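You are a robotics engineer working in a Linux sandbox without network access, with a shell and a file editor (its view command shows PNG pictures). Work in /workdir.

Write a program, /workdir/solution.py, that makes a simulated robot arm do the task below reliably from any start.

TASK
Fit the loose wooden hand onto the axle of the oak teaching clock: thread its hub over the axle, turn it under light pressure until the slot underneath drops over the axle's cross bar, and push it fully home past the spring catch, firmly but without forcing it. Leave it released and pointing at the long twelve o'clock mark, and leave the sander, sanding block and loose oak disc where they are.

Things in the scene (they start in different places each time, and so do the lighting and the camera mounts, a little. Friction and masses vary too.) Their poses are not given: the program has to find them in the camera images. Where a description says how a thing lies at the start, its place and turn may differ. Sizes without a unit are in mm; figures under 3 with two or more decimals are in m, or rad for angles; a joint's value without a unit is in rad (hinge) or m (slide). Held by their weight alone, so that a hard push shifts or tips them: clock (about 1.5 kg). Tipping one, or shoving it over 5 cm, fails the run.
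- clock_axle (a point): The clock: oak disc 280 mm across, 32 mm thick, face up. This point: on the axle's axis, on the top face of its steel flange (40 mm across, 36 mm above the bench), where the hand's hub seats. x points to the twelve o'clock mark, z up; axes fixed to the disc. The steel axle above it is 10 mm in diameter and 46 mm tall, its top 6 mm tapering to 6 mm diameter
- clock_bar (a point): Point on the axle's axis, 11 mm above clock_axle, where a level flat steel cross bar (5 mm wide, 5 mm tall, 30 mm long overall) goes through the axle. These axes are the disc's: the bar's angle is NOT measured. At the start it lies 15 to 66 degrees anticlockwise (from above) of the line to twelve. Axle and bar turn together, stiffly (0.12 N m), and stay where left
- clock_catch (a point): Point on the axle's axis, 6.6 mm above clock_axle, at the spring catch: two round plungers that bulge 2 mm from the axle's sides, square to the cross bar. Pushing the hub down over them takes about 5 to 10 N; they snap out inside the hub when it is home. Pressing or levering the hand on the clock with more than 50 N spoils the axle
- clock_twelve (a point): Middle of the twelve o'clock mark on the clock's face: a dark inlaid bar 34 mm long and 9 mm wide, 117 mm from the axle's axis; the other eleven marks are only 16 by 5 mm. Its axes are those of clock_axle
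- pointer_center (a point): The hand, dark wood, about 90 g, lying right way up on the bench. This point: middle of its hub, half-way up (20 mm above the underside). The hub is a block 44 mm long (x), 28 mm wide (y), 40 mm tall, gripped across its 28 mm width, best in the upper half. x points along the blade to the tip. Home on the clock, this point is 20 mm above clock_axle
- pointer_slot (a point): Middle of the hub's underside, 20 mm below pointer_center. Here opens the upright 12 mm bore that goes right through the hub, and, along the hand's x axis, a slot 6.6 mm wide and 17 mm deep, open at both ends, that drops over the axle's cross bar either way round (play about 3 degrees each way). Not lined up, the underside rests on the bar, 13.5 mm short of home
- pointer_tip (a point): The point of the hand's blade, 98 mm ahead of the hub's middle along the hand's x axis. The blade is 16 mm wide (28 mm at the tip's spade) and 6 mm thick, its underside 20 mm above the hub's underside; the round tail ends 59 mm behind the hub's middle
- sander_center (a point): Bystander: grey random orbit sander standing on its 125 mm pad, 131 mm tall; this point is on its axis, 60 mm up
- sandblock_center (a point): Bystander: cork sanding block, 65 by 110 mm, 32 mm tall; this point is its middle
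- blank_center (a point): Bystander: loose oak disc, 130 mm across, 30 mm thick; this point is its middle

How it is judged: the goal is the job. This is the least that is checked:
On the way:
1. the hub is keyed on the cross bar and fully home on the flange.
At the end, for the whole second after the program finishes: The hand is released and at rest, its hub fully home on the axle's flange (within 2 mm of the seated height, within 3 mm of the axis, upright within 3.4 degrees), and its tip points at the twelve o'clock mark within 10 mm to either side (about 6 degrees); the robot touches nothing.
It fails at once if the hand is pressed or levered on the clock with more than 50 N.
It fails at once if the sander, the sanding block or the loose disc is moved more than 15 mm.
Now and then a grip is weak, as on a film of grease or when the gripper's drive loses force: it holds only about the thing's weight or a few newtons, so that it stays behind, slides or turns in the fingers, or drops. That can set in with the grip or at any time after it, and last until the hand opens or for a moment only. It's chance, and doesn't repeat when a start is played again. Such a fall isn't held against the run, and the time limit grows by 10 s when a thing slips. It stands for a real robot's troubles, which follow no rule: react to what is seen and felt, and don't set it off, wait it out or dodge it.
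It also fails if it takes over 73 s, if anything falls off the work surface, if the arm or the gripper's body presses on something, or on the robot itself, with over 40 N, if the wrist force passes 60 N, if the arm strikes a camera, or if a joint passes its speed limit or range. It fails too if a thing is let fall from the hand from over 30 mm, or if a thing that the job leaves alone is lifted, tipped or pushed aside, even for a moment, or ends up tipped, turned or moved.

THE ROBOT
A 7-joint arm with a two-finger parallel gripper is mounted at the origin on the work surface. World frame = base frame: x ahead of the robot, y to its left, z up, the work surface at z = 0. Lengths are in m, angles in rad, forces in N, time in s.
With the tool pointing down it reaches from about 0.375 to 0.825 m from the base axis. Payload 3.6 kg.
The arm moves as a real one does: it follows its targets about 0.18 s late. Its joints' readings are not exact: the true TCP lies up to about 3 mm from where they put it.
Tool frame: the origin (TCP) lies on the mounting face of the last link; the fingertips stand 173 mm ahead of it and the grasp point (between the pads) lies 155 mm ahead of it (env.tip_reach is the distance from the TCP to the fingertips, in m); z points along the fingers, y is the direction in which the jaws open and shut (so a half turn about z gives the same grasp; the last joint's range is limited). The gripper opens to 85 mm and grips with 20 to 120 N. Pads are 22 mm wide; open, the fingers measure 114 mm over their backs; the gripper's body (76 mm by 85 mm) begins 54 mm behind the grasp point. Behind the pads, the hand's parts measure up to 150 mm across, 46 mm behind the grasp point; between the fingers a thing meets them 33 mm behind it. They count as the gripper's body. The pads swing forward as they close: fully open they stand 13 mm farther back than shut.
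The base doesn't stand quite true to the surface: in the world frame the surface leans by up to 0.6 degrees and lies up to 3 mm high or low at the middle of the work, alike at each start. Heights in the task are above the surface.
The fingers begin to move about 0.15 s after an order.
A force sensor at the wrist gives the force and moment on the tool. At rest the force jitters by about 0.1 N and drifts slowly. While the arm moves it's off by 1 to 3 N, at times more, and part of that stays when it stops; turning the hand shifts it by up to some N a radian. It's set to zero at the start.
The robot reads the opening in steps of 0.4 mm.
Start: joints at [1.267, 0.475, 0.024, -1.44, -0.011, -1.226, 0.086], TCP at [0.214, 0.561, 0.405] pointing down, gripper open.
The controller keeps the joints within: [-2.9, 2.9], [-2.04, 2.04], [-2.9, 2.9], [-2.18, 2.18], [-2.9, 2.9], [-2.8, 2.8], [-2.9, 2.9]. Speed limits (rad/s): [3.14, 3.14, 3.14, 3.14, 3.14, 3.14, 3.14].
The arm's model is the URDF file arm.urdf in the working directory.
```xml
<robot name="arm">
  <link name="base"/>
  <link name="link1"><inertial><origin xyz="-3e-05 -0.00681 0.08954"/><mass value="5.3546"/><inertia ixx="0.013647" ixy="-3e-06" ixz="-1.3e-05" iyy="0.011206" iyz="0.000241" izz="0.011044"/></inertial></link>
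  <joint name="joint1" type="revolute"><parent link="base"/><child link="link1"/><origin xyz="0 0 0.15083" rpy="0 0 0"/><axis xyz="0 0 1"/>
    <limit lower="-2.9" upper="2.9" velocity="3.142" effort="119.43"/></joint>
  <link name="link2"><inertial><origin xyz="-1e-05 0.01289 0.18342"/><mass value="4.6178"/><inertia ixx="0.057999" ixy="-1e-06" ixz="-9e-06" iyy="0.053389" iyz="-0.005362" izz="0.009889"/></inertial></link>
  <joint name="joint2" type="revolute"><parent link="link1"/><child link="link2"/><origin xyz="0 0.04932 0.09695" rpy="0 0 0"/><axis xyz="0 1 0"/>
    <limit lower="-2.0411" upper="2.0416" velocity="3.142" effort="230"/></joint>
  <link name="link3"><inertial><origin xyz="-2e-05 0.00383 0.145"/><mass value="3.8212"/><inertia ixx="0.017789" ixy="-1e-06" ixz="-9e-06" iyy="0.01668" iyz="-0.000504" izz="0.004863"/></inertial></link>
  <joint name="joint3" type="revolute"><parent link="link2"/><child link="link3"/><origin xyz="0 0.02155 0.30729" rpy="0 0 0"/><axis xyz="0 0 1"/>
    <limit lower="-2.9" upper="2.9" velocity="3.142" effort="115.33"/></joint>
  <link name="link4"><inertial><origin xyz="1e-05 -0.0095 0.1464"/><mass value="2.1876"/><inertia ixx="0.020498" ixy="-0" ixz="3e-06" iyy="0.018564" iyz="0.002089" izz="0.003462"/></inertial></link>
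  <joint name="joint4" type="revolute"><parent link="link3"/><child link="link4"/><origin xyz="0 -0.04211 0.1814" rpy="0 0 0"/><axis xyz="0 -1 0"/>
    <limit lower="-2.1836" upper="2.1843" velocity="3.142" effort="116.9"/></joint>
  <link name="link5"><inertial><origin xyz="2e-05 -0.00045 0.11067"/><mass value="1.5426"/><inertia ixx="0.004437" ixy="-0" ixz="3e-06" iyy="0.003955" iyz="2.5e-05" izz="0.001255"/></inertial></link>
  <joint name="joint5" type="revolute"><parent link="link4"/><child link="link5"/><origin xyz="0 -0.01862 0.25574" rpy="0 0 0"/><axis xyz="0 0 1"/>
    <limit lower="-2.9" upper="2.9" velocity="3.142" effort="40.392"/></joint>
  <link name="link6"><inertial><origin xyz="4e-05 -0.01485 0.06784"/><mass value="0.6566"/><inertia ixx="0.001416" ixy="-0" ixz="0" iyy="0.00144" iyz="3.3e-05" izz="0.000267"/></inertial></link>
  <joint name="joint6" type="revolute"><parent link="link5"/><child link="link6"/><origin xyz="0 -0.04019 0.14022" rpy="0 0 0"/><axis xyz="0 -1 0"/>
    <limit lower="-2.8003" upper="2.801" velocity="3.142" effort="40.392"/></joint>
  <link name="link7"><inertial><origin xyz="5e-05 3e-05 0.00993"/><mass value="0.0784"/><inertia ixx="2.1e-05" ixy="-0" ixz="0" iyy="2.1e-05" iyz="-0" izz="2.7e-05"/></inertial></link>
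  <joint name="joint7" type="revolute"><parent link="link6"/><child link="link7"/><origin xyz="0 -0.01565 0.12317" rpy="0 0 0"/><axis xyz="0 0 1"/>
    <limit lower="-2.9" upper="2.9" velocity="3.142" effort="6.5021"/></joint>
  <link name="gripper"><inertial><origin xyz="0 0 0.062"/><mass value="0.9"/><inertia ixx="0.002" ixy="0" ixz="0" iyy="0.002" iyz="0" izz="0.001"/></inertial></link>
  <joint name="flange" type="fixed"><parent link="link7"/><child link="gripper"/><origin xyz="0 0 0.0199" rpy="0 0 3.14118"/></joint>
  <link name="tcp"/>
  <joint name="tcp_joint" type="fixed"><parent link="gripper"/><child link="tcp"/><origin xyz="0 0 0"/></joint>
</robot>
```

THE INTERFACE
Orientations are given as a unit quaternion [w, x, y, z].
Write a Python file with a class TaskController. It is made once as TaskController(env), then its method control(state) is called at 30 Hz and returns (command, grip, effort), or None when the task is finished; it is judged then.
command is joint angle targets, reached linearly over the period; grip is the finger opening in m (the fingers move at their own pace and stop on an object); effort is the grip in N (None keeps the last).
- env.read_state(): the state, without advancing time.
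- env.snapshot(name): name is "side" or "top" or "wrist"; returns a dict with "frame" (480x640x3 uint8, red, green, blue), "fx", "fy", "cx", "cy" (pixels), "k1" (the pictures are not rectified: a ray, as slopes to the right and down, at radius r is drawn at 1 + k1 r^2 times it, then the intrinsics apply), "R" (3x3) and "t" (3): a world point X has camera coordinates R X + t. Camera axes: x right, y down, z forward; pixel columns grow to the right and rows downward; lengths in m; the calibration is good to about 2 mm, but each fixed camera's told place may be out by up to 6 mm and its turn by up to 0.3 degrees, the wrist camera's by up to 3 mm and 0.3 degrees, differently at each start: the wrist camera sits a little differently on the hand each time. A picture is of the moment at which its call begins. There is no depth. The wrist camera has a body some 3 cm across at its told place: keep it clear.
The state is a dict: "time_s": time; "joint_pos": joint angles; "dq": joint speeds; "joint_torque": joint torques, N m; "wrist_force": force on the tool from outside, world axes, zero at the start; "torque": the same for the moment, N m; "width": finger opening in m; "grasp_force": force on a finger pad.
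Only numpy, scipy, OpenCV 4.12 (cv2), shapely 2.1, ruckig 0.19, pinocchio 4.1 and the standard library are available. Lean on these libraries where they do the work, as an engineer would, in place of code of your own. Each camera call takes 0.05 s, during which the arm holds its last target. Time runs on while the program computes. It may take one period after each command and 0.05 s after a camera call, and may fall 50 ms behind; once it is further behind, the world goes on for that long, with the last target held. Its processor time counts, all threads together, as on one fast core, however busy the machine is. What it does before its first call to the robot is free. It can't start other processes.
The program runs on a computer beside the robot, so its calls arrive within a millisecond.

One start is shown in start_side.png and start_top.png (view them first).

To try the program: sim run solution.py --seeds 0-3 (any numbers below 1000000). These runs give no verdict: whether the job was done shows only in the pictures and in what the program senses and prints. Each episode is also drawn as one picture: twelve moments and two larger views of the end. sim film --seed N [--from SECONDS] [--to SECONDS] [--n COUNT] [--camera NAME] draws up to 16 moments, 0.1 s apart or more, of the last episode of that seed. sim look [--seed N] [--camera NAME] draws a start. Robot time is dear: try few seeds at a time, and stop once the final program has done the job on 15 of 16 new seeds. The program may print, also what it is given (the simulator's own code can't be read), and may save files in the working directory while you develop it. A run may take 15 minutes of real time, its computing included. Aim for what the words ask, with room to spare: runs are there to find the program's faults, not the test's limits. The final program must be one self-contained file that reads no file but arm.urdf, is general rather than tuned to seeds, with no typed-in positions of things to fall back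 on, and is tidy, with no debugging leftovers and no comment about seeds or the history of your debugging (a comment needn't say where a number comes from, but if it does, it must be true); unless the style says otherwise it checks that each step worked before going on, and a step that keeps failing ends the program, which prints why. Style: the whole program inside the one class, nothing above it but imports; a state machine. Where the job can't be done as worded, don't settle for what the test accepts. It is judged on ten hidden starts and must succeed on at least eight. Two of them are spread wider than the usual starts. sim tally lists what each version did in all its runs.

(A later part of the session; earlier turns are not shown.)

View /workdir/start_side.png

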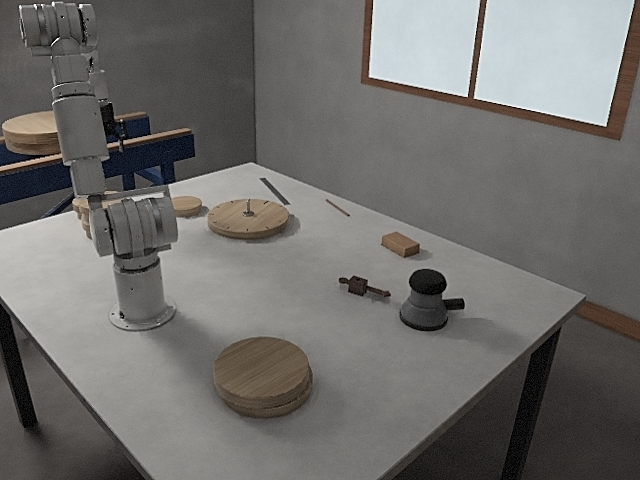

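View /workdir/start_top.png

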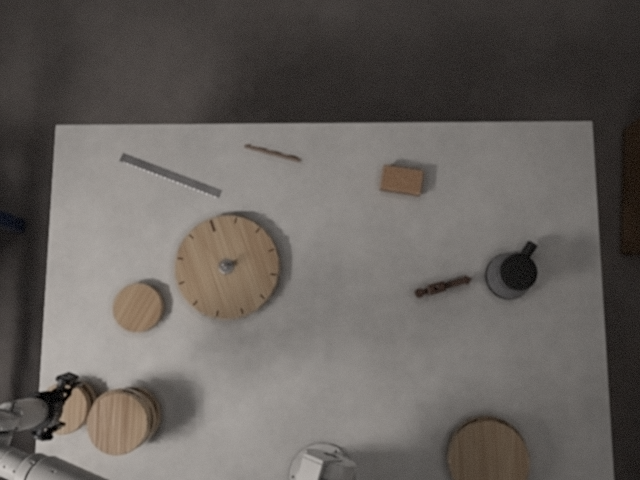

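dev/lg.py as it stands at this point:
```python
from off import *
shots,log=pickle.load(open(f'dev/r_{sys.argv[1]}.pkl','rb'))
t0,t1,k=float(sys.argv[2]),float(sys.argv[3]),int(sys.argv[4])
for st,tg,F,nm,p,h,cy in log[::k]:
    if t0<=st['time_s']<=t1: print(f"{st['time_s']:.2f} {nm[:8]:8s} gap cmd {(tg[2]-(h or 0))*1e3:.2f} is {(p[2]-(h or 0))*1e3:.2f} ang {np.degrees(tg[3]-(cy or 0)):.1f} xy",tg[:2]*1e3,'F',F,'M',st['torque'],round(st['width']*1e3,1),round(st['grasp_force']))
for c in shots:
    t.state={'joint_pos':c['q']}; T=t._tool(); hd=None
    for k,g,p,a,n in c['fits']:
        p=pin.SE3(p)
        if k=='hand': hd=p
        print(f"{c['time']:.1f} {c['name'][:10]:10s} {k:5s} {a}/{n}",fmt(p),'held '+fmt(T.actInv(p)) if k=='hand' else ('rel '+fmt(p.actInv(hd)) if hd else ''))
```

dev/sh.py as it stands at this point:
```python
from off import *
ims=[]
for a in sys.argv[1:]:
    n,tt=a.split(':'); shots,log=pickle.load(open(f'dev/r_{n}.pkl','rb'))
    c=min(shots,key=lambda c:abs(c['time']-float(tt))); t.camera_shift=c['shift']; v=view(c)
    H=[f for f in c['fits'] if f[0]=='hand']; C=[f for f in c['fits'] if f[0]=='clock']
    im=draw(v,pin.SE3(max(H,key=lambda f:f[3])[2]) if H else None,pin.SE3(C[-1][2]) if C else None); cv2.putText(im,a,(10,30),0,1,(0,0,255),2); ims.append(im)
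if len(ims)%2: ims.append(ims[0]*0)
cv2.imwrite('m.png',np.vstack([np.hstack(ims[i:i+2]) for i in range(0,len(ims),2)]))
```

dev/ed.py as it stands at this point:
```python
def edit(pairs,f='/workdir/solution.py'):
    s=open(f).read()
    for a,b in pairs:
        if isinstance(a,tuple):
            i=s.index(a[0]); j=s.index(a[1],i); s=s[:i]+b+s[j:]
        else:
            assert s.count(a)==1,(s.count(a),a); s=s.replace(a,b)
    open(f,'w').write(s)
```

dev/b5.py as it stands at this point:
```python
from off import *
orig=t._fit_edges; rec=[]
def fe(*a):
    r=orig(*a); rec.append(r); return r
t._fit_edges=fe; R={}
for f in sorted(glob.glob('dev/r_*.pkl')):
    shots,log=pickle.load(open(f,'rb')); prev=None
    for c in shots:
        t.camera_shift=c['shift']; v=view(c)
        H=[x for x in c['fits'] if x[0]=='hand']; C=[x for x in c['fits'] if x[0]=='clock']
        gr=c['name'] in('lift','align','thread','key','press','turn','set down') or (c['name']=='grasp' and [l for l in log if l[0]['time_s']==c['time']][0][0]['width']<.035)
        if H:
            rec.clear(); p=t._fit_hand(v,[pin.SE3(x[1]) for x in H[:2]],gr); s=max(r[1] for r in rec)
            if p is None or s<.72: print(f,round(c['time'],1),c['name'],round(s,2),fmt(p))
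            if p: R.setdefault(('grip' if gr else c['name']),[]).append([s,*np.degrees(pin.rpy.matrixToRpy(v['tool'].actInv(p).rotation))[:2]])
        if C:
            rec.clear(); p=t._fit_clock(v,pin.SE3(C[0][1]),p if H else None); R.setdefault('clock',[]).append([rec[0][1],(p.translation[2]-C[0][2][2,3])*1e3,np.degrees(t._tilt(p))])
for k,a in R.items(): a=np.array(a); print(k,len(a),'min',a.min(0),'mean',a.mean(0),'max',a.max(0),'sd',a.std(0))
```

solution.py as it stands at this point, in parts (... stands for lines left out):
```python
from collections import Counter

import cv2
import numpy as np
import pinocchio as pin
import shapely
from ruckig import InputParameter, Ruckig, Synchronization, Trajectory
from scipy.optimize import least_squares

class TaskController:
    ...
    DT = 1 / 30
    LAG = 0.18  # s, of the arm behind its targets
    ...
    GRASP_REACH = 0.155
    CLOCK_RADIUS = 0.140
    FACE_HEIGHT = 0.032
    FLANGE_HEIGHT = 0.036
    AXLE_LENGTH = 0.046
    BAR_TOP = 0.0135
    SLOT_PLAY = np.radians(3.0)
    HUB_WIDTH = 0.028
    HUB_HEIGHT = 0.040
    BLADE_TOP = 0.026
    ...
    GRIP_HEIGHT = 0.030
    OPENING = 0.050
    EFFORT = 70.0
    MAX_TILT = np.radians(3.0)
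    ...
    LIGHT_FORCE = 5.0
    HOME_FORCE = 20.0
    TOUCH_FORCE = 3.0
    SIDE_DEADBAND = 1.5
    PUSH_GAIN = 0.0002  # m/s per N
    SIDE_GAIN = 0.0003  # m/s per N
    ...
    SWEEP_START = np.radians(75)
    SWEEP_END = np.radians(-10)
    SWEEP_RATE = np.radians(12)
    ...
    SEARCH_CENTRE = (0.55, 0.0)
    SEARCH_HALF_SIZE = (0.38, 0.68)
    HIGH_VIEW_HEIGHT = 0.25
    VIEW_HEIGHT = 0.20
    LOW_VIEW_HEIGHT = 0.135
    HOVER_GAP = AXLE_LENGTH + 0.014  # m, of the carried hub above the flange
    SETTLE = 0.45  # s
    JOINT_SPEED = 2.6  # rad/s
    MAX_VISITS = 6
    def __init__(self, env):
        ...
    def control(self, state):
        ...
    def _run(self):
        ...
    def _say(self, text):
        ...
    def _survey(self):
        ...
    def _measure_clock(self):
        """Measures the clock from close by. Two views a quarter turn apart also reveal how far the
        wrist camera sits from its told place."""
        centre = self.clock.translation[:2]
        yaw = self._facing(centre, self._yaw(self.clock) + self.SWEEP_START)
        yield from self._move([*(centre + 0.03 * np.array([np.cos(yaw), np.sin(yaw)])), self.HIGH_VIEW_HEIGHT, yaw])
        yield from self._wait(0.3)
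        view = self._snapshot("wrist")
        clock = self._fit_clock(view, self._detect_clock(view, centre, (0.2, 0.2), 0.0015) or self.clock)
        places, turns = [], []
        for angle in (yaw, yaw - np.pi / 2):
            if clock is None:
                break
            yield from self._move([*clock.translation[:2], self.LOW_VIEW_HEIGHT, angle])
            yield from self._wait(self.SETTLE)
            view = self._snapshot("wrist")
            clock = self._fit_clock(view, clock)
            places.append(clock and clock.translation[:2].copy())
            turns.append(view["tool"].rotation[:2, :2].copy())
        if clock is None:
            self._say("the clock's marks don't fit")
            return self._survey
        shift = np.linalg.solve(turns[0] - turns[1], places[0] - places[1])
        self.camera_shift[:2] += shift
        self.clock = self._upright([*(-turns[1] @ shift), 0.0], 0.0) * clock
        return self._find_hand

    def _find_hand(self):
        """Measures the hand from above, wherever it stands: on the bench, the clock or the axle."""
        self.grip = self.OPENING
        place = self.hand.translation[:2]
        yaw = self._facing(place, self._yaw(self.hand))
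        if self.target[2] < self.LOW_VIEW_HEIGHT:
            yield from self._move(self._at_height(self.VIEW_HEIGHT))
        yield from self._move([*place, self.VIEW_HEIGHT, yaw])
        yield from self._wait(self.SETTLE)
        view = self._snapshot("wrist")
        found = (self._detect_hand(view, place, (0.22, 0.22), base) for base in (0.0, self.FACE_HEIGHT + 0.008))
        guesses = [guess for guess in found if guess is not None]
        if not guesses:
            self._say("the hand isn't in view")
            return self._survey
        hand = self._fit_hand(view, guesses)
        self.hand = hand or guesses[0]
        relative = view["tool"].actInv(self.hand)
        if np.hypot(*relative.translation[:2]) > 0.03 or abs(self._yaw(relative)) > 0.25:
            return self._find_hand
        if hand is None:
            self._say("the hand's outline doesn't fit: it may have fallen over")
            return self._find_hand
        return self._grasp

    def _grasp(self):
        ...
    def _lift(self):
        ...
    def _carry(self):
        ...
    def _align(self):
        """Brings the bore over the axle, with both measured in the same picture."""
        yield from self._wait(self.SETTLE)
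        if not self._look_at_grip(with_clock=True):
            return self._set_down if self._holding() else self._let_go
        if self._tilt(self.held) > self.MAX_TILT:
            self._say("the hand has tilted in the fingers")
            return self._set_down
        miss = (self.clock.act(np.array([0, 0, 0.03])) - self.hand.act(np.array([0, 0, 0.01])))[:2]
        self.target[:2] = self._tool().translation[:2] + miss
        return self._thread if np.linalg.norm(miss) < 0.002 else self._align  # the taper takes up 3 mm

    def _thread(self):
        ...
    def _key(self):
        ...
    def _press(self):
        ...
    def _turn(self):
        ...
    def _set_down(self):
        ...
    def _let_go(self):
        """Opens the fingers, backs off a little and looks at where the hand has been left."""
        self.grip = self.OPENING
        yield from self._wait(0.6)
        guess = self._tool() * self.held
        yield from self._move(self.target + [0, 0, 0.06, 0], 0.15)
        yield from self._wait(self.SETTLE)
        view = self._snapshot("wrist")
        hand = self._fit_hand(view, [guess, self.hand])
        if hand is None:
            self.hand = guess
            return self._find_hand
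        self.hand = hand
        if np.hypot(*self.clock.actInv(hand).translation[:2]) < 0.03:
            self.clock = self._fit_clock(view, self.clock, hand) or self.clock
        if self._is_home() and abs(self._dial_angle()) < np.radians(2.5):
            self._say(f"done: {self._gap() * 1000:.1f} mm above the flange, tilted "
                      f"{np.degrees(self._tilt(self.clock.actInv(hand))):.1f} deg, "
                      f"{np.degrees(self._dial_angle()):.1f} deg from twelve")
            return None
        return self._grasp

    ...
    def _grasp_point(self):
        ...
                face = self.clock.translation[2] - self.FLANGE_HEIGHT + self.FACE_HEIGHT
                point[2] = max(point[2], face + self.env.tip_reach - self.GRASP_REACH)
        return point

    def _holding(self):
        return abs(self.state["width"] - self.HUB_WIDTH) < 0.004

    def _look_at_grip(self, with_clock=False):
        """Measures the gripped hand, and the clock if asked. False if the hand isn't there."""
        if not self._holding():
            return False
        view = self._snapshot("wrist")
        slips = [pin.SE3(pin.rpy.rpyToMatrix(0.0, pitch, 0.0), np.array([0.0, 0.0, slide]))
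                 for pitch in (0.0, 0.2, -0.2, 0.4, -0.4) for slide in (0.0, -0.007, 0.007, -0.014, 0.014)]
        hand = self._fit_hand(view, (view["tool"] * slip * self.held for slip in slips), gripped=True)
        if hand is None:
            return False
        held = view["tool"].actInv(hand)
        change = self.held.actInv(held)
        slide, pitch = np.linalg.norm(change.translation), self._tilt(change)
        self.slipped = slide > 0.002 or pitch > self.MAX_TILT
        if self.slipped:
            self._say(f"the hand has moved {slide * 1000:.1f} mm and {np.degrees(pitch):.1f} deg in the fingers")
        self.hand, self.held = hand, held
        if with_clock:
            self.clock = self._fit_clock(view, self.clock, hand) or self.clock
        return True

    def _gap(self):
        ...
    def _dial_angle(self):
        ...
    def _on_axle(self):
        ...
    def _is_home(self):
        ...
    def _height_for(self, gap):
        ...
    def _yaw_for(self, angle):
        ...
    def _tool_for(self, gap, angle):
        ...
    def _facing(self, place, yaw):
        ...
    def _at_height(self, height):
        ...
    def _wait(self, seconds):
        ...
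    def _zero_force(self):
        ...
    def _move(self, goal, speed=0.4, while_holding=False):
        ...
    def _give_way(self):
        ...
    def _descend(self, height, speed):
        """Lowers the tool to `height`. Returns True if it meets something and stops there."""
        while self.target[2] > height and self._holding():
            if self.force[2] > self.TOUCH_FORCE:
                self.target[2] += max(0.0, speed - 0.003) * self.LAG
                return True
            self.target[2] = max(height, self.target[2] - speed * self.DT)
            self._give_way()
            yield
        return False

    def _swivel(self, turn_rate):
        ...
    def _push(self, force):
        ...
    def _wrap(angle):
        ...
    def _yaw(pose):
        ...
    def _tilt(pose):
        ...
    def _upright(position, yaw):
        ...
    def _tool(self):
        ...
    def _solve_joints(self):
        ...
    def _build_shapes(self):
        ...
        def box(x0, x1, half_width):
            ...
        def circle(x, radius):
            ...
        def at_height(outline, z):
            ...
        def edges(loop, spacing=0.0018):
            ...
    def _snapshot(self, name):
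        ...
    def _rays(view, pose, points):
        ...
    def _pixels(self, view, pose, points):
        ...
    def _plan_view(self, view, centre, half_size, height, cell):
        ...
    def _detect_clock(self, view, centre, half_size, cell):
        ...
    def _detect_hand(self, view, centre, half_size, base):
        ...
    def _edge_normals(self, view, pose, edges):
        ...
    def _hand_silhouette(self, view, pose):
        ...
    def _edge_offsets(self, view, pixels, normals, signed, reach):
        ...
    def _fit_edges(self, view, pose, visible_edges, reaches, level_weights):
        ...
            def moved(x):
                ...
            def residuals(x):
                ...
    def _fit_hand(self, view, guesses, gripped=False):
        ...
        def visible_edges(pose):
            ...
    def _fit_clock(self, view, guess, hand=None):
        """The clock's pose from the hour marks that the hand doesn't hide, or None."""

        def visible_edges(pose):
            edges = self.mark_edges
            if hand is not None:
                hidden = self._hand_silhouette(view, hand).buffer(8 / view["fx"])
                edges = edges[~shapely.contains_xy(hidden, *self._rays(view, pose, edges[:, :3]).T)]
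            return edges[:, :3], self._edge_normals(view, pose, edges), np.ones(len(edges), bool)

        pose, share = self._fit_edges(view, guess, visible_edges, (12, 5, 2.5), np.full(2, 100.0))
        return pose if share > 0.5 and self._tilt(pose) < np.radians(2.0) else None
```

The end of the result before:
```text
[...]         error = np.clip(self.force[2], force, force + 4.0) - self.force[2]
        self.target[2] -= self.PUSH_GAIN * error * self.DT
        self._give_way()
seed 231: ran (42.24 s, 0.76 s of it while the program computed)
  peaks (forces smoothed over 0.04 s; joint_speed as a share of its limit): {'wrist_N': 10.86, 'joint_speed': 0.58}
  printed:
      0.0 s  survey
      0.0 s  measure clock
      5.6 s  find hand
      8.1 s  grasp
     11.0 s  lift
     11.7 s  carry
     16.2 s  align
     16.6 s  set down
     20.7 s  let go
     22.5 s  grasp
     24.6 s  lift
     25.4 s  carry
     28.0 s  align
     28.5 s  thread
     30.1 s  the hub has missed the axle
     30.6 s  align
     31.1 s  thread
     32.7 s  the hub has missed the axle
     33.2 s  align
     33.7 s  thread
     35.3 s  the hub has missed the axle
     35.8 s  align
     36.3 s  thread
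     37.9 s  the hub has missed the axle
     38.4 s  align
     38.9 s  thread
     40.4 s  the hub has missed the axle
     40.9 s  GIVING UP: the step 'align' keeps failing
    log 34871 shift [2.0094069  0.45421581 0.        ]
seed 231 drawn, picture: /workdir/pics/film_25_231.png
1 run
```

```bash
cd /workdir; python3 dev/lg.py 34871 28.4 30.4 3 | cut -c1-150 | head -48;  python3 dev/sh.py 34871:24.6 34871:30.0
```

View /workdir/m.png

```text
28.41 align    gap cmd 60.00 is 60.49 ang 74.9 xy [575.6  134.33] F [-0.33 -0.23 -0.81] M [-0.    0.01  0.  ] 25.3 69
28.51 thread   gap cmd 59.53 is 59.71 ang 74.9 xy [575.77 133.92] F [-0.28 -0.07 -1.01] M [0.02 0.02 0.  ] 25.3 69
28.66 thread   gap cmd 59.53 is 59.56 ang 74.9 xy [575.77 133.92] F [-0.2  -0.27 -1.11] M [-0.01  0.   -0.01] 25.3 69
28.76 thread   gap cmd 57.86 is 59.52 ang 74.9 xy [575.77 133.92] F [0.04 0.05 0.06] M [-0.01  0.03 -0.01] 25.3 69
28.86 thread   gap cmd 55.36 is 59.22 ang 74.9 xy [575.77 133.92] F [0.1  0.25 0.37] M [-0.    0.03 -0.02] 25.3 69
28.96 thread   gap cmd 52.86 is 58.12 ang 74.9 xy [575.77 133.92] F [0.33 0.36 0.51] M [ 0.01  0.02 -0.  ] 25.3 69
29.06 thread   gap cmd 50.36 is 56.59 ang 74.9 xy [575.77 133.92] F [0.01 0.19 0.3 ] M [-0.  0.  0.] 25.3 69
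29.16 thread   gap cmd 48.00 is 53.90 ang 74.9 xy [575.77 133.92] F [0.1  0.13 0.2 ] M [ 0.01  0.01 -0.01] 25.3 69
29.26 thread   gap cmd 47.20 is 51.04 ang 74.9 xy [575.77 133.92] F [0.3  0.39 0.07] M [-0.01  0.01 -0.01] 25.3 69
29.36 thread   gap cmd 46.40 is 48.93 ang 74.9 xy [575.77 133.92] F [0.38 0.21 0.12] M [ 0. -0. -0.] 25.3 69
29.46 thread   gap cmd 45.60 is 47.63 ang 74.9 xy [575.77 133.92] F [ 0.52  0.22 -0.09] M [ 0.   -0.01 -0.  ] 25.3 69
29.56 thread   gap cmd 44.80 is 46.64 ang 74.9 xy [575.77 133.92] F [ 0.33 -0.07  0.18] M [0.01 0.02 0.  ] 25.3 69
29.66 thread   gap cmd 44.00 is 45.75 ang 74.9 xy [575.77 133.92] F [ 0.36 -0.04  0.12] M [ 0.01  0.02 -0.01] 25.3 69
29.76 thread   gap cmd 44.37 is 45.41 ang 74.9 xy [575.77 133.92] F [-0.38 -0.19  4.57] M [ 0.    0.28 -0.  ] 25.3 70
29.86 thread   gap cmd 44.37 is 45.24 ang 74.9 xy [575.77 133.92] F [-1.17 -0.19  8.28] M [0.05 0.44 0.02] 25.3 70
29.96 thread   gap cmd 44.37 is 45.24 ang 74.9 xy [575.77 133.92] F [-1.37 -0.07  8.78] M [0.02 0.43 0.01] 25.3 70
30.06 the hub  gap cmd 44.43 is 45.25 ang 74.9 xy [575.77 133.92] F [-1.31 -0.06  8.82] M [0.04 0.45 0.01] 25.3 70
30.21 the hub  gap cmd 47.11 is 45.26 ang 74.9 xy [575.77 133.92] F [-1.37  0.03  8.81] M [0.04 0.44 0.02] 25.3 70
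30.31 the hub  gap cmd 52.09 is 45.25 ang 74.9 xy [575.77 133.92] F [-1.37 -0.03  8.83] M [0.04 0.43 0.  ] 25.3 70
2.4 measure cl clock 100/100 [575.96 135.03  35.41] [-0.31  0.43 -4.56] 
3.7 measure cl clock 90/100 [575.63 135.63  35.36] [-0.31  0.43 -4.52] 
5.6 measure cl clock 93/100 [577.41 133.33  35.28] [-0.    0.56 -4.53] 
8.1 find hand  hand  100/100 [ 526.6  -145.46   -1.02] [   0.2    -0.08 -167.79] held [   7.45   -3.78 -200.86] [ 0.19 -0.08  2.24]
9.9 grasp      hand  99/100 [ 525.61 -144.61   -0.57] [   0.09    0.3  -167.78] held [  0.98  -1.16 -29.88] [0.09 0.28 0.04]
11.0 grasp      hand  90/100 [ 526.8  -145.71   -0.65] [   0.      0.37 -168.  ] held [  1.06  -0.15 -29.85] [-0.13  0.2  -0.28]
11.7 lift       hand  91/100 [ 524.92 -145.2    10.22] [  -0.      0.36 -168.03] held [  0.98  -0.11 -29.84] [ 0.05  0.45 -0.25]
18.7 set down   hand  88/100 [576.08 -28.92  95.5 ] [ 0.    0.33 -0.05] held [  0.8    0.13 -29.49] [-0.01  0.36 -0.38]
22.5 let go     hand  99/100 [576.43 -34.64  -0.99] [-0.27  0.86 -0.96] held [  1.24  -2.54 -89.89] [-0.29  0.83 -0.96]
23.6 grasp      hand  99/100 [576.4  -34.27  -1.14] [ 0.27  0.94 -0.96] held [ -0.61   1.14 -51.07] [0.28 0.96 0.07]
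24.6 grasp      hand  91/100 [576.33 -34.9   -0.65] [ 0.    1.2  -0.93] held [ -0.59  -0.05 -50.67] [0.04 1.2  0.01]
25.4 lift       hand  88/100 [575.24 -34.69   9.98] [ 0.    2.11 -0.87] held [ -0.77  -0.02 -50.75] [0.04 1.99 0.06]
28.5 align      hand  90/100 [574.92 133.81  94.99] [ 0.01  1.54 70.57] held [ -0.65  -0.05 -51.22] [-0.04  1.56  0.16]
28.5 align      clock 25/100 [578.49 133.38  32.94] [-0.18  0.53 -4.7 ] rel [-4.16 -0.05 62.01] [-0.46  1.23 75.25]
30.1 thread     hand  91/100 [575.89 133.69  80.53] [ 0.    1.01 70.56] held [ -0.4    0.07 -51.21] [0.06 1.01 0.12]
31.1 align      hand  90/100 [575.41 132.93  94.9 ] [ 0.    1.54 70.49] held [ -0.68  -0.02 -51.3 ] [-0.01  1.49  0.09]
31.1 align      clock 29/100 [579.59 132.63  30.71] [-0.02  0.59 -4.69] rel [-4.86 -0.07 64.15] [-0.56  1.37 75.17]
32.7 thread     hand  92/100 [576.08 133.3   80.55] [ 0.    1.05 70.62] held [ -0.46   0.04 -51.23] [0.06 1.08 0.13]
33.7 align      hand  88/100 [575.43 133.12  94.91] [ 0.    1.41 70.48] held [ -0.63  -0.04 -51.29] [-0.02  1.39  0.1 ]
33.7 align      clock 24/100 [578.6  133.65  33.76] [-0.48  0.7  -4.76] rel [-3.86 -1.3  61.1 ] [-0.55  0.77 75.23]
35.3 thread     hand  92/100 [576.07 133.57  80.56] [ 0.    0.95 70.71] held [ -0.4    0.01 -51.21] [0.05 0.99 0.16]
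36.3 align      hand  88/100 [575.39 133.28  94.89] [ 0.    1.48 70.52] held [ -0.64  -0.05 -51.27] [-0.03  1.46  0.12]
36.3 align      clock 26/100 [578.73 133.73  34.01] [-0.52  0.91 -4.83] rel [-4.26 -1.28 60.82] [-0.75  0.75 75.34]
37.9 thread     hand  91/100 [576.02 133.5   80.58] [ 0.    1.11 70.66] held [ -0.47   0.02 -51.18] [0.05 1.15 0.14]
38.9 align      hand  86/100 [575.39 133.31  94.87] [ 0.    1.41 70.51] held [ -0.6   -0.06 -51.26] [-0.03  1.39  0.12]
38.9 align      clock 26/100 [578.47 133.46  33.12] [-0.16  0.57 -4.71] rel [-3.68 -0.57 61.71] [-0.51  1.11 75.21]
40.4 thread     hand  89/100 [575.87 133.64  80.61] [ 0.    1.11 70.69] held [ -0.47   0.03 -51.22] [0.04 1.14 0.13]
```

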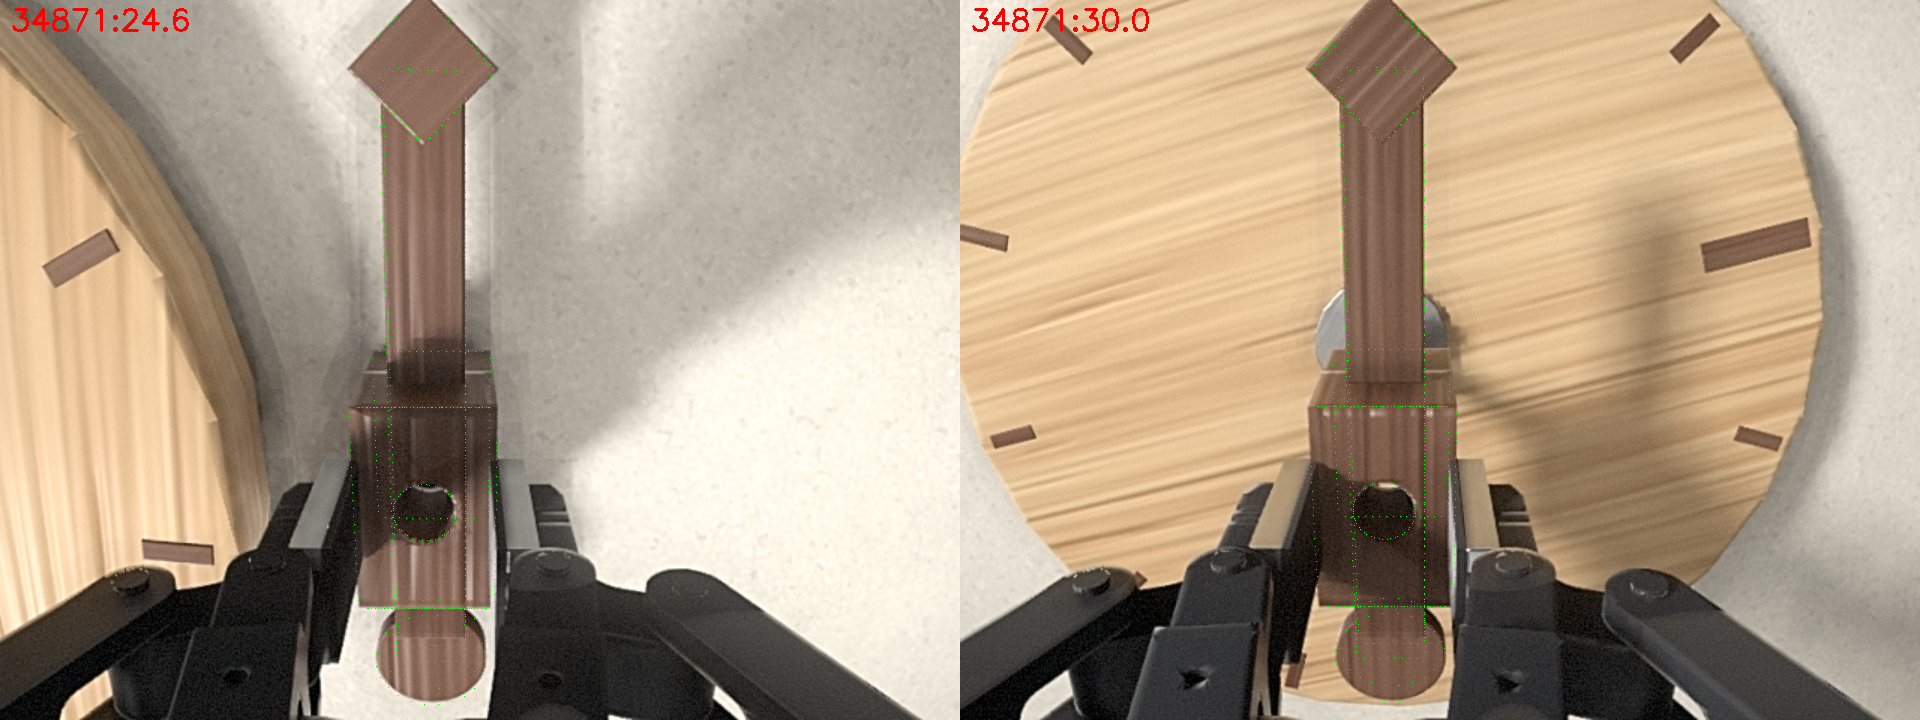

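```bash
cd /workdir; python3 - <<'E'
import sys; sys.path.insert(0,'dev')
from ed import edit
edit([
('''        """The clock's pose from the hour marks that the hand doesn't hide, or None."""''','''        """The clock's pose from the hour marks that the hand doesn't hide; None if not near the guess."""'''),
('''        pose, share = self._fit_edges(view, guess, visible_edges, (12, 5, 2.5), np.full(2, 100.0))
        return pose if share > 0.5 and self._tilt(pose) < np.radians(2.0) else None
''','''        for shift in sorted(product(np.linspace(-0.018, 0.018, 7), repeat=2), key=np.linalg.norm):
            start = self._upright([*shift, 0.0], 0.0) * guess
            pose, share = self._fit_edges(view, start, visible_edges, (12, 8, 5, 2.5), np.full(2, 100.0))
            if share > 0.6 and self._tilt(pose) < np.radians(1.5):
                return pose
        return None
'''),
("from collections import Counter\n","from collections import Counter\nfrom itertools import product\n"),
('''    def _look_at_grip(self, with_clock=False):
        """Measures the gripped hand, and the clock if asked. False if the hand isn't there."""
        if not self._holding():
            return False
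        view = self._snapshot("wrist")
''','''    def _look_at_grip(self, view=None):
        """Measures the gripped hand and notes whether it has slipped. False if it isn't there."""
        if not self._holding():
            return False
        view = view or self._snapshot("wrist")
'''),
('''        if with_clock:
            self.clock = self._fit_clock(view, self.clock, hand) or self.clock
''',''),
("        if not self._look_at_grip(with_clock=True):\n","        view = self._snapshot(\"wrist\")\n        if not self._look_at_grip(view):\n"),
("        miss = (self.clock.act(np.array([0, 0, 0.03]))",'''        clock = self._fit_clock(view, self.clock, self.hand)
        if clock is None:
            self._say("the clock's marks don't fit")
            return self._align
        self.clock = clock
        miss = (self.clock.act(np.array([0, 0, 0.03]))'''),
("                self.target[2] += max(0.0, speed - 0.003) * self.LAG\n","                self.target[2] += max(0.0, speed - 0.003) * self.LAG  # takes back most of the target's lead\n"),
("        if self._is_home() and abs(self._dial_angle()) < np.radians(2.5):\n","        tilt = self._tilt(self.clock.actInv(hand))\n        if self._is_home() and tilt < self.MAX_TILT and abs(self._dial_angle()) < np.radians(2.5):\n"),
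('''above the flange, tilted "
                      f"{np.degrees(self._tilt(self.clock.actInv(hand))):.1f} deg, "
''','''above the flange, tilted {np.degrees(tilt):.1f} deg, "
'''),
("        self.grip = self.OPENING\n        yield from self._wait(0.6)\n","        self.grip = self.OPENING\n        yield from self._wait(0.6)\n"),
])
E
python3 dev/b5.py | tail -5; cat solution.py dev/wrap.txt dev/inj2.txt > dev/run.py; sim run dev/run.py --seeds 231
```

```text
clock 79 min [ 0.24 -0.04  0.23] mean [0.8  0.15 0.42] max [1.   4.57 0.61] sd [0.17 0.65 0.09]
find hand 13 min [ 0.96 -0.78 -0.81] mean [ 0.99 -0.03  0.03] max [1.   0.72 0.65] sd [0.01 0.42 0.4 ]
grasp 18 min [ 0.96 -3.2  -0.34] mean [ 0.98 -0.02  1.16] max [1.   0.9  6.41] sd [0.01 0.83 1.57]
grip 109 min [ 0.75 -0.22 -0.45] mean [0.88 0.01 0.99] max [0.98 0.23 5.61] sd [0.06 0.07 1.11]
let go 14 min [ 0.91 -0.98 -0.24] mean [ 0.97 -0.16  0.96] max [1.   0.63 5.89] sd [0.03 0.36 1.49]
seed 231: ran (48.48 s, 0.86 s of it while the program computed)
  peaks (forces smoothed over 0.04 s; joint_speed as a share of its limit): {'wrist_N': 19.41, 'joint_speed': 0.58}
  printed:
      0.0 s  survey
      0.0 s  measure clock
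      5.6 s  find hand
      8.1 s  grasp
     11.0 s  lift
     11.8 s  carry
     16.2 s  align
     16.6 s  set down
     20.6 s  let go
     22.3 s  grasp
     25.1 s  lift
     25.8 s  carry
     28.5 s  align
     29.0 s  align
     29.5 s  thread
     33.2 s  key
     38.3 s  press
     42.5 s  pushed with 19 N to -0.2 mm above the flange
     42.5 s  turn
     45.2 s  let go
     47.1 s  done: -0.3 mm above the flange, tilted 0.2 deg, -0.3 deg from twelve
    log 34871 shift [1.98304482 0.46339372 0.        ]
seed 231 drawn, picture: /workdir/pics/film_26_231.png
1 run
```

```bash
cd /workdir; md5sum solution.py; sim run solution.py --seeds 1000-1007 > dev/f1.txt; grep -Ev " s  (survey|measure clock|find hand|grasp|lift|carry|align|thread|key|press|turn|let go)$|printed" dev/f1.txt; grep -c " s  " dev/f1.txt
```

```text
edc5c63c09cdf932d173dfd84d7f5a6d  solution.py
seed 1000: ran (43.61 s, 1.36 s of it while the program computed)
  peaks (forces smoothed over 0.04 s; joint_speed as a share of its limit): {'wrist_N': 22.25, 'joint_speed': 0.57}
     24.9 s  the hand has moved 3.1 mm and 0.8 deg in the fingers
     37.1 s  pushed with 20 N to -0.5 mm above the flange
     42.3 s  done: -0.2 mm above the flange, tilted 0.2 deg, -0.1 deg from twelve
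seed 1001: ran (36.58 s, 0.91 s of it while the program computed)
  peaks (forces smoothed over 0.04 s; joint_speed as a share of its limit): {'wrist_N': 21.06, 'joint_speed': 0.58}
     31.4 s  pushed with 20 N to -0.0 mm above the flange
     35.2 s  done: -0.4 mm above the flange, tilted 0.3 deg, -0.1 deg from twelve
seed 1002: ran (34.39 s, 0.79 s of it while the program computed)
  peaks (forces smoothed over 0.04 s; joint_speed as a share of its limit): {'wrist_N': 19.99, 'joint_speed': 0.79}
     28.9 s  pushed with 20 N to -0.4 mm above the flange
     33.0 s  done: -0.4 mm above the flange, tilted 0.1 deg, -0.2 deg from twelve
seed 1003: ran (34.59 s, 0.76 s of it while the program computed)
  peaks (forces smoothed over 0.04 s; joint_speed as a share of its limit): {'wrist_N': 21.58, 'joint_speed': 0.58}
     28.4 s  pushed with 21 N to -0.3 mm above the flange
     33.2 s  done: -0.4 mm above the flange, tilted 0.1 deg, 0.1 deg from twelve
seed 1004: ran (34.73 s, 0.79 s of it while the program computed)
  peaks (forces smoothed over 0.04 s; joint_speed as a share of its limit): {'wrist_N': 24.35, 'joint_speed': 0.58}
     28.8 s  pushed with 21 N to -0.1 mm above the flange
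     33.4 s  done: -0.4 mm above the flange, tilted 0.2 deg, -0.1 deg from twelve
seed 1005: ran (36.18 s, 0.86 s of it while the program computed)
  peaks (forces smoothed over 0.04 s; joint_speed as a share of its limit): {'wrist_N': 24.79, 'joint_speed': 0.57}
     29.7 s  pushed with 20 N to -0.2 mm above the flange
     34.8 s  done: -0.1 mm above the flange, tilted 0.3 deg, -0.6 deg from twelve
seed 1006: ran (39.45 s, 0.72 s of it while the program computed)
  peaks (forces smoothed over 0.04 s; joint_speed as a share of its limit): {'wrist_N': 21.0, 'joint_speed': 0.58}
     12.1 s  the hand has moved 11.3 mm and 0.4 deg in the fingers
     12.1 s  the hand hasn't come along
     33.2 s  pushed with 20 N to -1.1 mm above the flange
     38.1 s  done: 0.1 mm above the flange, tilted 0.0 deg, 0.1 deg from twelve
seed 1007: ran (35.05 s, 0.82 s of it while the program computed)
  peaks (forces smoothed over 0.04 s; joint_speed as a share of its limit): {'wrist_N': 22.61, 'joint_speed': 0.57}
     29.2 s  pushed with 20 N to -0.5 mm above the flange
     33.7 s  done: -0.4 mm above the flange, tilted 0.3 deg, 0.1 deg from twelve
seed 1000 drawn, picture: /workdir/pics/film_34_1000.png
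seed 1001 drawn, picture: /workdir/pics/film_34_1001.png
seed 1002 drawn, picture: /workdir/pics/film_34_1002.png
seed 1003 drawn, picture: /workdir/pics/film_34_1003.png
seed 1004 drawn, picture: /workdir/pics/film_34_1004.png
seed 1005 drawn, picture: /workdir/pics/film_34_1005.png
seed 1006 drawn, picture: /workdir/pics/film_34_1006.png
seed 1007 drawn, picture: /workdir/pics/film_34_1007.png
8 run
121
```

```bash
cd /workdir; sim run solution.py --seeds 1008-1015 > dev/f2.txt; grep -Ev " s  (survey|measure clock|find hand|grasp|lift|carry|align|thread|key|press|turn|let go)$|printed|drawn" dev/f2.txt; sim tally; python3 -c "
import cv2,glob,numpy as np
im=[cv2.resize(cv2.imread(glob.glob(f'pics/film_*_{s}.png')[0])[675:],None,fx=.53,fy=.53,interpolation=cv2.INTER_AREA) for s in range(1000,1016)]
im+= [im[0]*0]*2
cv2.imwrite('m.png',np.vstack([np.hstack(im[i:i+3]) for i in range(0,18,3)]))"
```

View /workdir/m.png

```text
seed 1008: ran (33.76 s, 0.76 s of it while the program computed)
  peaks (forces smoothed over 0.04 s; joint_speed as a share of its limit): {'wrist_N': 21.02, 'joint_speed': 0.58}
     27.1 s  pushed with 20 N to -0.2 mm above the flange
     32.4 s  done: -0.4 mm above the flange, tilted 0.4 deg, 0.3 deg from twelve
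seed 1009: ran (33.27 s, 0.73 s of it while the program computed)
  peaks (forces smoothed over 0.04 s; joint_speed as a share of its limit): {'wrist_N': 21.0, 'joint_speed': 0.58}
     26.9 s  pushed with 20 N to -0.4 mm above the flange
     31.9 s  done: -0.4 mm above the flange, tilted 0.1 deg, -0.1 deg from twelve
seed 1010: ran (35.67 s, 0.77 s of it while the program computed)
  peaks (forces smoothed over 0.04 s; joint_speed as a share of its limit): {'wrist_N': 25.41, 'joint_speed': 0.57}
     29.3 s  pushed with 21 N to -0.2 mm above the flange
     34.3 s  done: -0.2 mm above the flange, tilted 0.2 deg, -0.1 deg from twelve
seed 1011: ran (34.28 s, 0.74 s of it while the program computed)
  peaks (forces smoothed over 0.04 s; joint_speed as a share of its limit): {'wrist_N': 21.44, 'joint_speed': 0.78}
     29.2 s  pushed with 20 N to -0.1 mm above the flange
     32.9 s  done: -0.4 mm above the flange, tilted 0.1 deg, -0.2 deg from twelve
seed 1012: ran (34.18 s, 0.81 s of it while the program computed)
  peaks (forces smoothed over 0.04 s; joint_speed as a share of its limit): {'wrist_N': 20.46, 'joint_speed': 0.57}
     28.4 s  pushed with 20 N to -0.3 mm above the flange
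     32.8 s  done: -0.4 mm above the flange, tilted 0.2 deg, 0.2 deg from twelve
seed 1013: ran (32.84 s, 0.74 s of it while the program computed)
  peaks (forces smoothed over 0.04 s; joint_speed as a share of its limit): {'wrist_N': 23.72, 'joint_speed': 0.58}
     26.7 s  pushed with 21 N to -0.1 mm above the flange
     31.5 s  done: -0.3 mm above the flange, tilted 0.3 deg, -0.4 deg from twelve
seed 1014: ran (35.67 s, 0.73 s of it while the program computed)
  peaks (forces smoothed over 0.04 s; joint_speed as a share of its limit): {'wrist_N': 21.28, 'joint_speed': 0.57}
     29.9 s  pushed with 21 N to -0.2 mm above the flange
     34.3 s  done: -0.5 mm above the flange, tilted 0.0 deg, 0.1 deg from twelve
seed 1015: ran (36.09 s, 0.76 s of it while the program computed)
  peaks (forces smoothed over 0.04 s; joint_speed as a share of its limit): {'wrist_N': 18.3, 'joint_speed': 0.74}
     31.1 s  pushed with 19 N to -0.3 mm above the flange
     34.7 s  done: -0.3 mm above the flange, tilted 0.3 deg, -0.1 deg from twelve
8 run
versions 1-4: 10 runs
version 5, dev/run.py: 6 runs, on seeds 3-8; peak wrist force 22 N, highest fall 0 mm, largest shift of a thing to be left alone 0 mm
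version 6, dev/run.py: 1 runs, on seeds 10; peak wrist force 21 N, highest fall 0 mm, largest shift of a thing to be left alone 0 mm
version 7, dev/run.py: 1 runs, on seeds 11; peak wrist force 20 N, highest fall 0 mm, largest shift of a thing to be left alone 0 mm
version 8, dev/run.py: 1 runs, on seeds 12; peak wrist force 26 N, highest fall 16 mm, largest shift of a thing to be left alone 0 mm
version 9, dev/run.py: 1 runs, on seeds 13; peak wrist force 10 N, highest fall 74 mm, largest shift of a thing to be left alone 0 mm
version 10, dev/run.py: 1 runs, on seeds 14; peak wrist force 19 N, highest fall 4 mm, largest shift of a thing to be left alone 0 mm
version 11, dev/run.py: 1 runs, on seeds 206; peak wrist force 24 N, highest fall 2 mm, largest shift of a thing to be left alone 0 mm
version 12, dev/run.py: 1 runs, on seeds 227; peak wrist force 8 N, highest fall 63 mm, largest shift of a thing to be left alone 0 mm
version 13, dev/run.py: 1 runs, on seeds 242; peak wrist force 23 N, highest fall 18 mm, largest shift of a thing to be left alone 0 mm
version 14, dev/run.py: 1 runs, on seeds 231; peak wrist force 11 N, highest fall 0 mm, largest shift of a thing to be left alone 0 mm
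version 15, dev/run.py: 1 runs, on seeds 231; peak wrist force 19 N, highest fall 0 mm, largest shift of a thing to be left alone 0 mm
version 16, solution.py as it stands: 16 runs, on seeds 1000-1015; peak wrist force 25 N, highest fall 0 mm, largest shift of a thing to be left alone 0 mm
```

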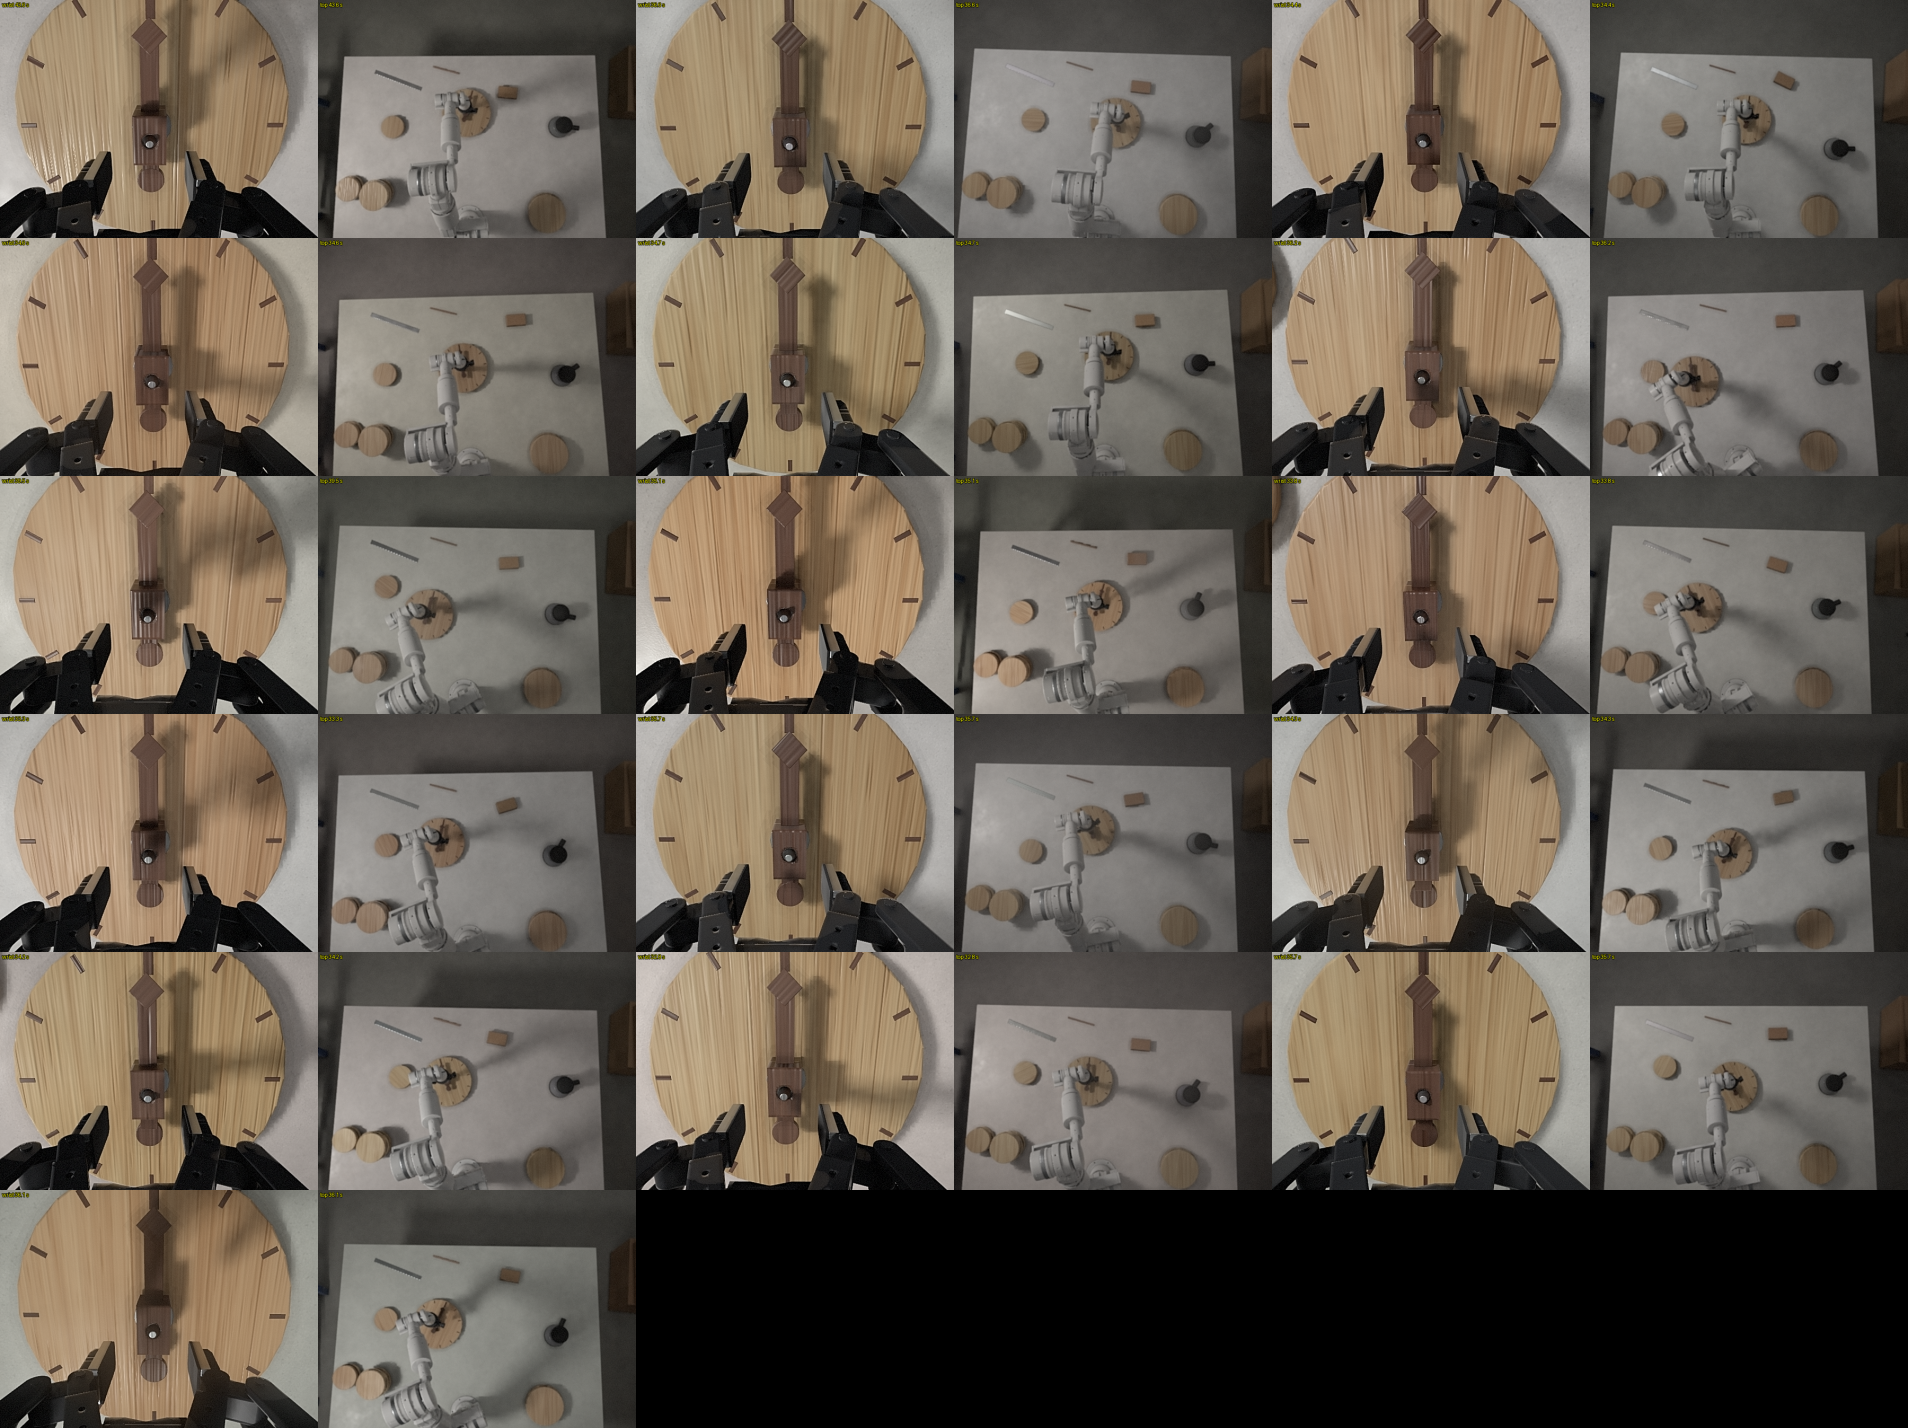

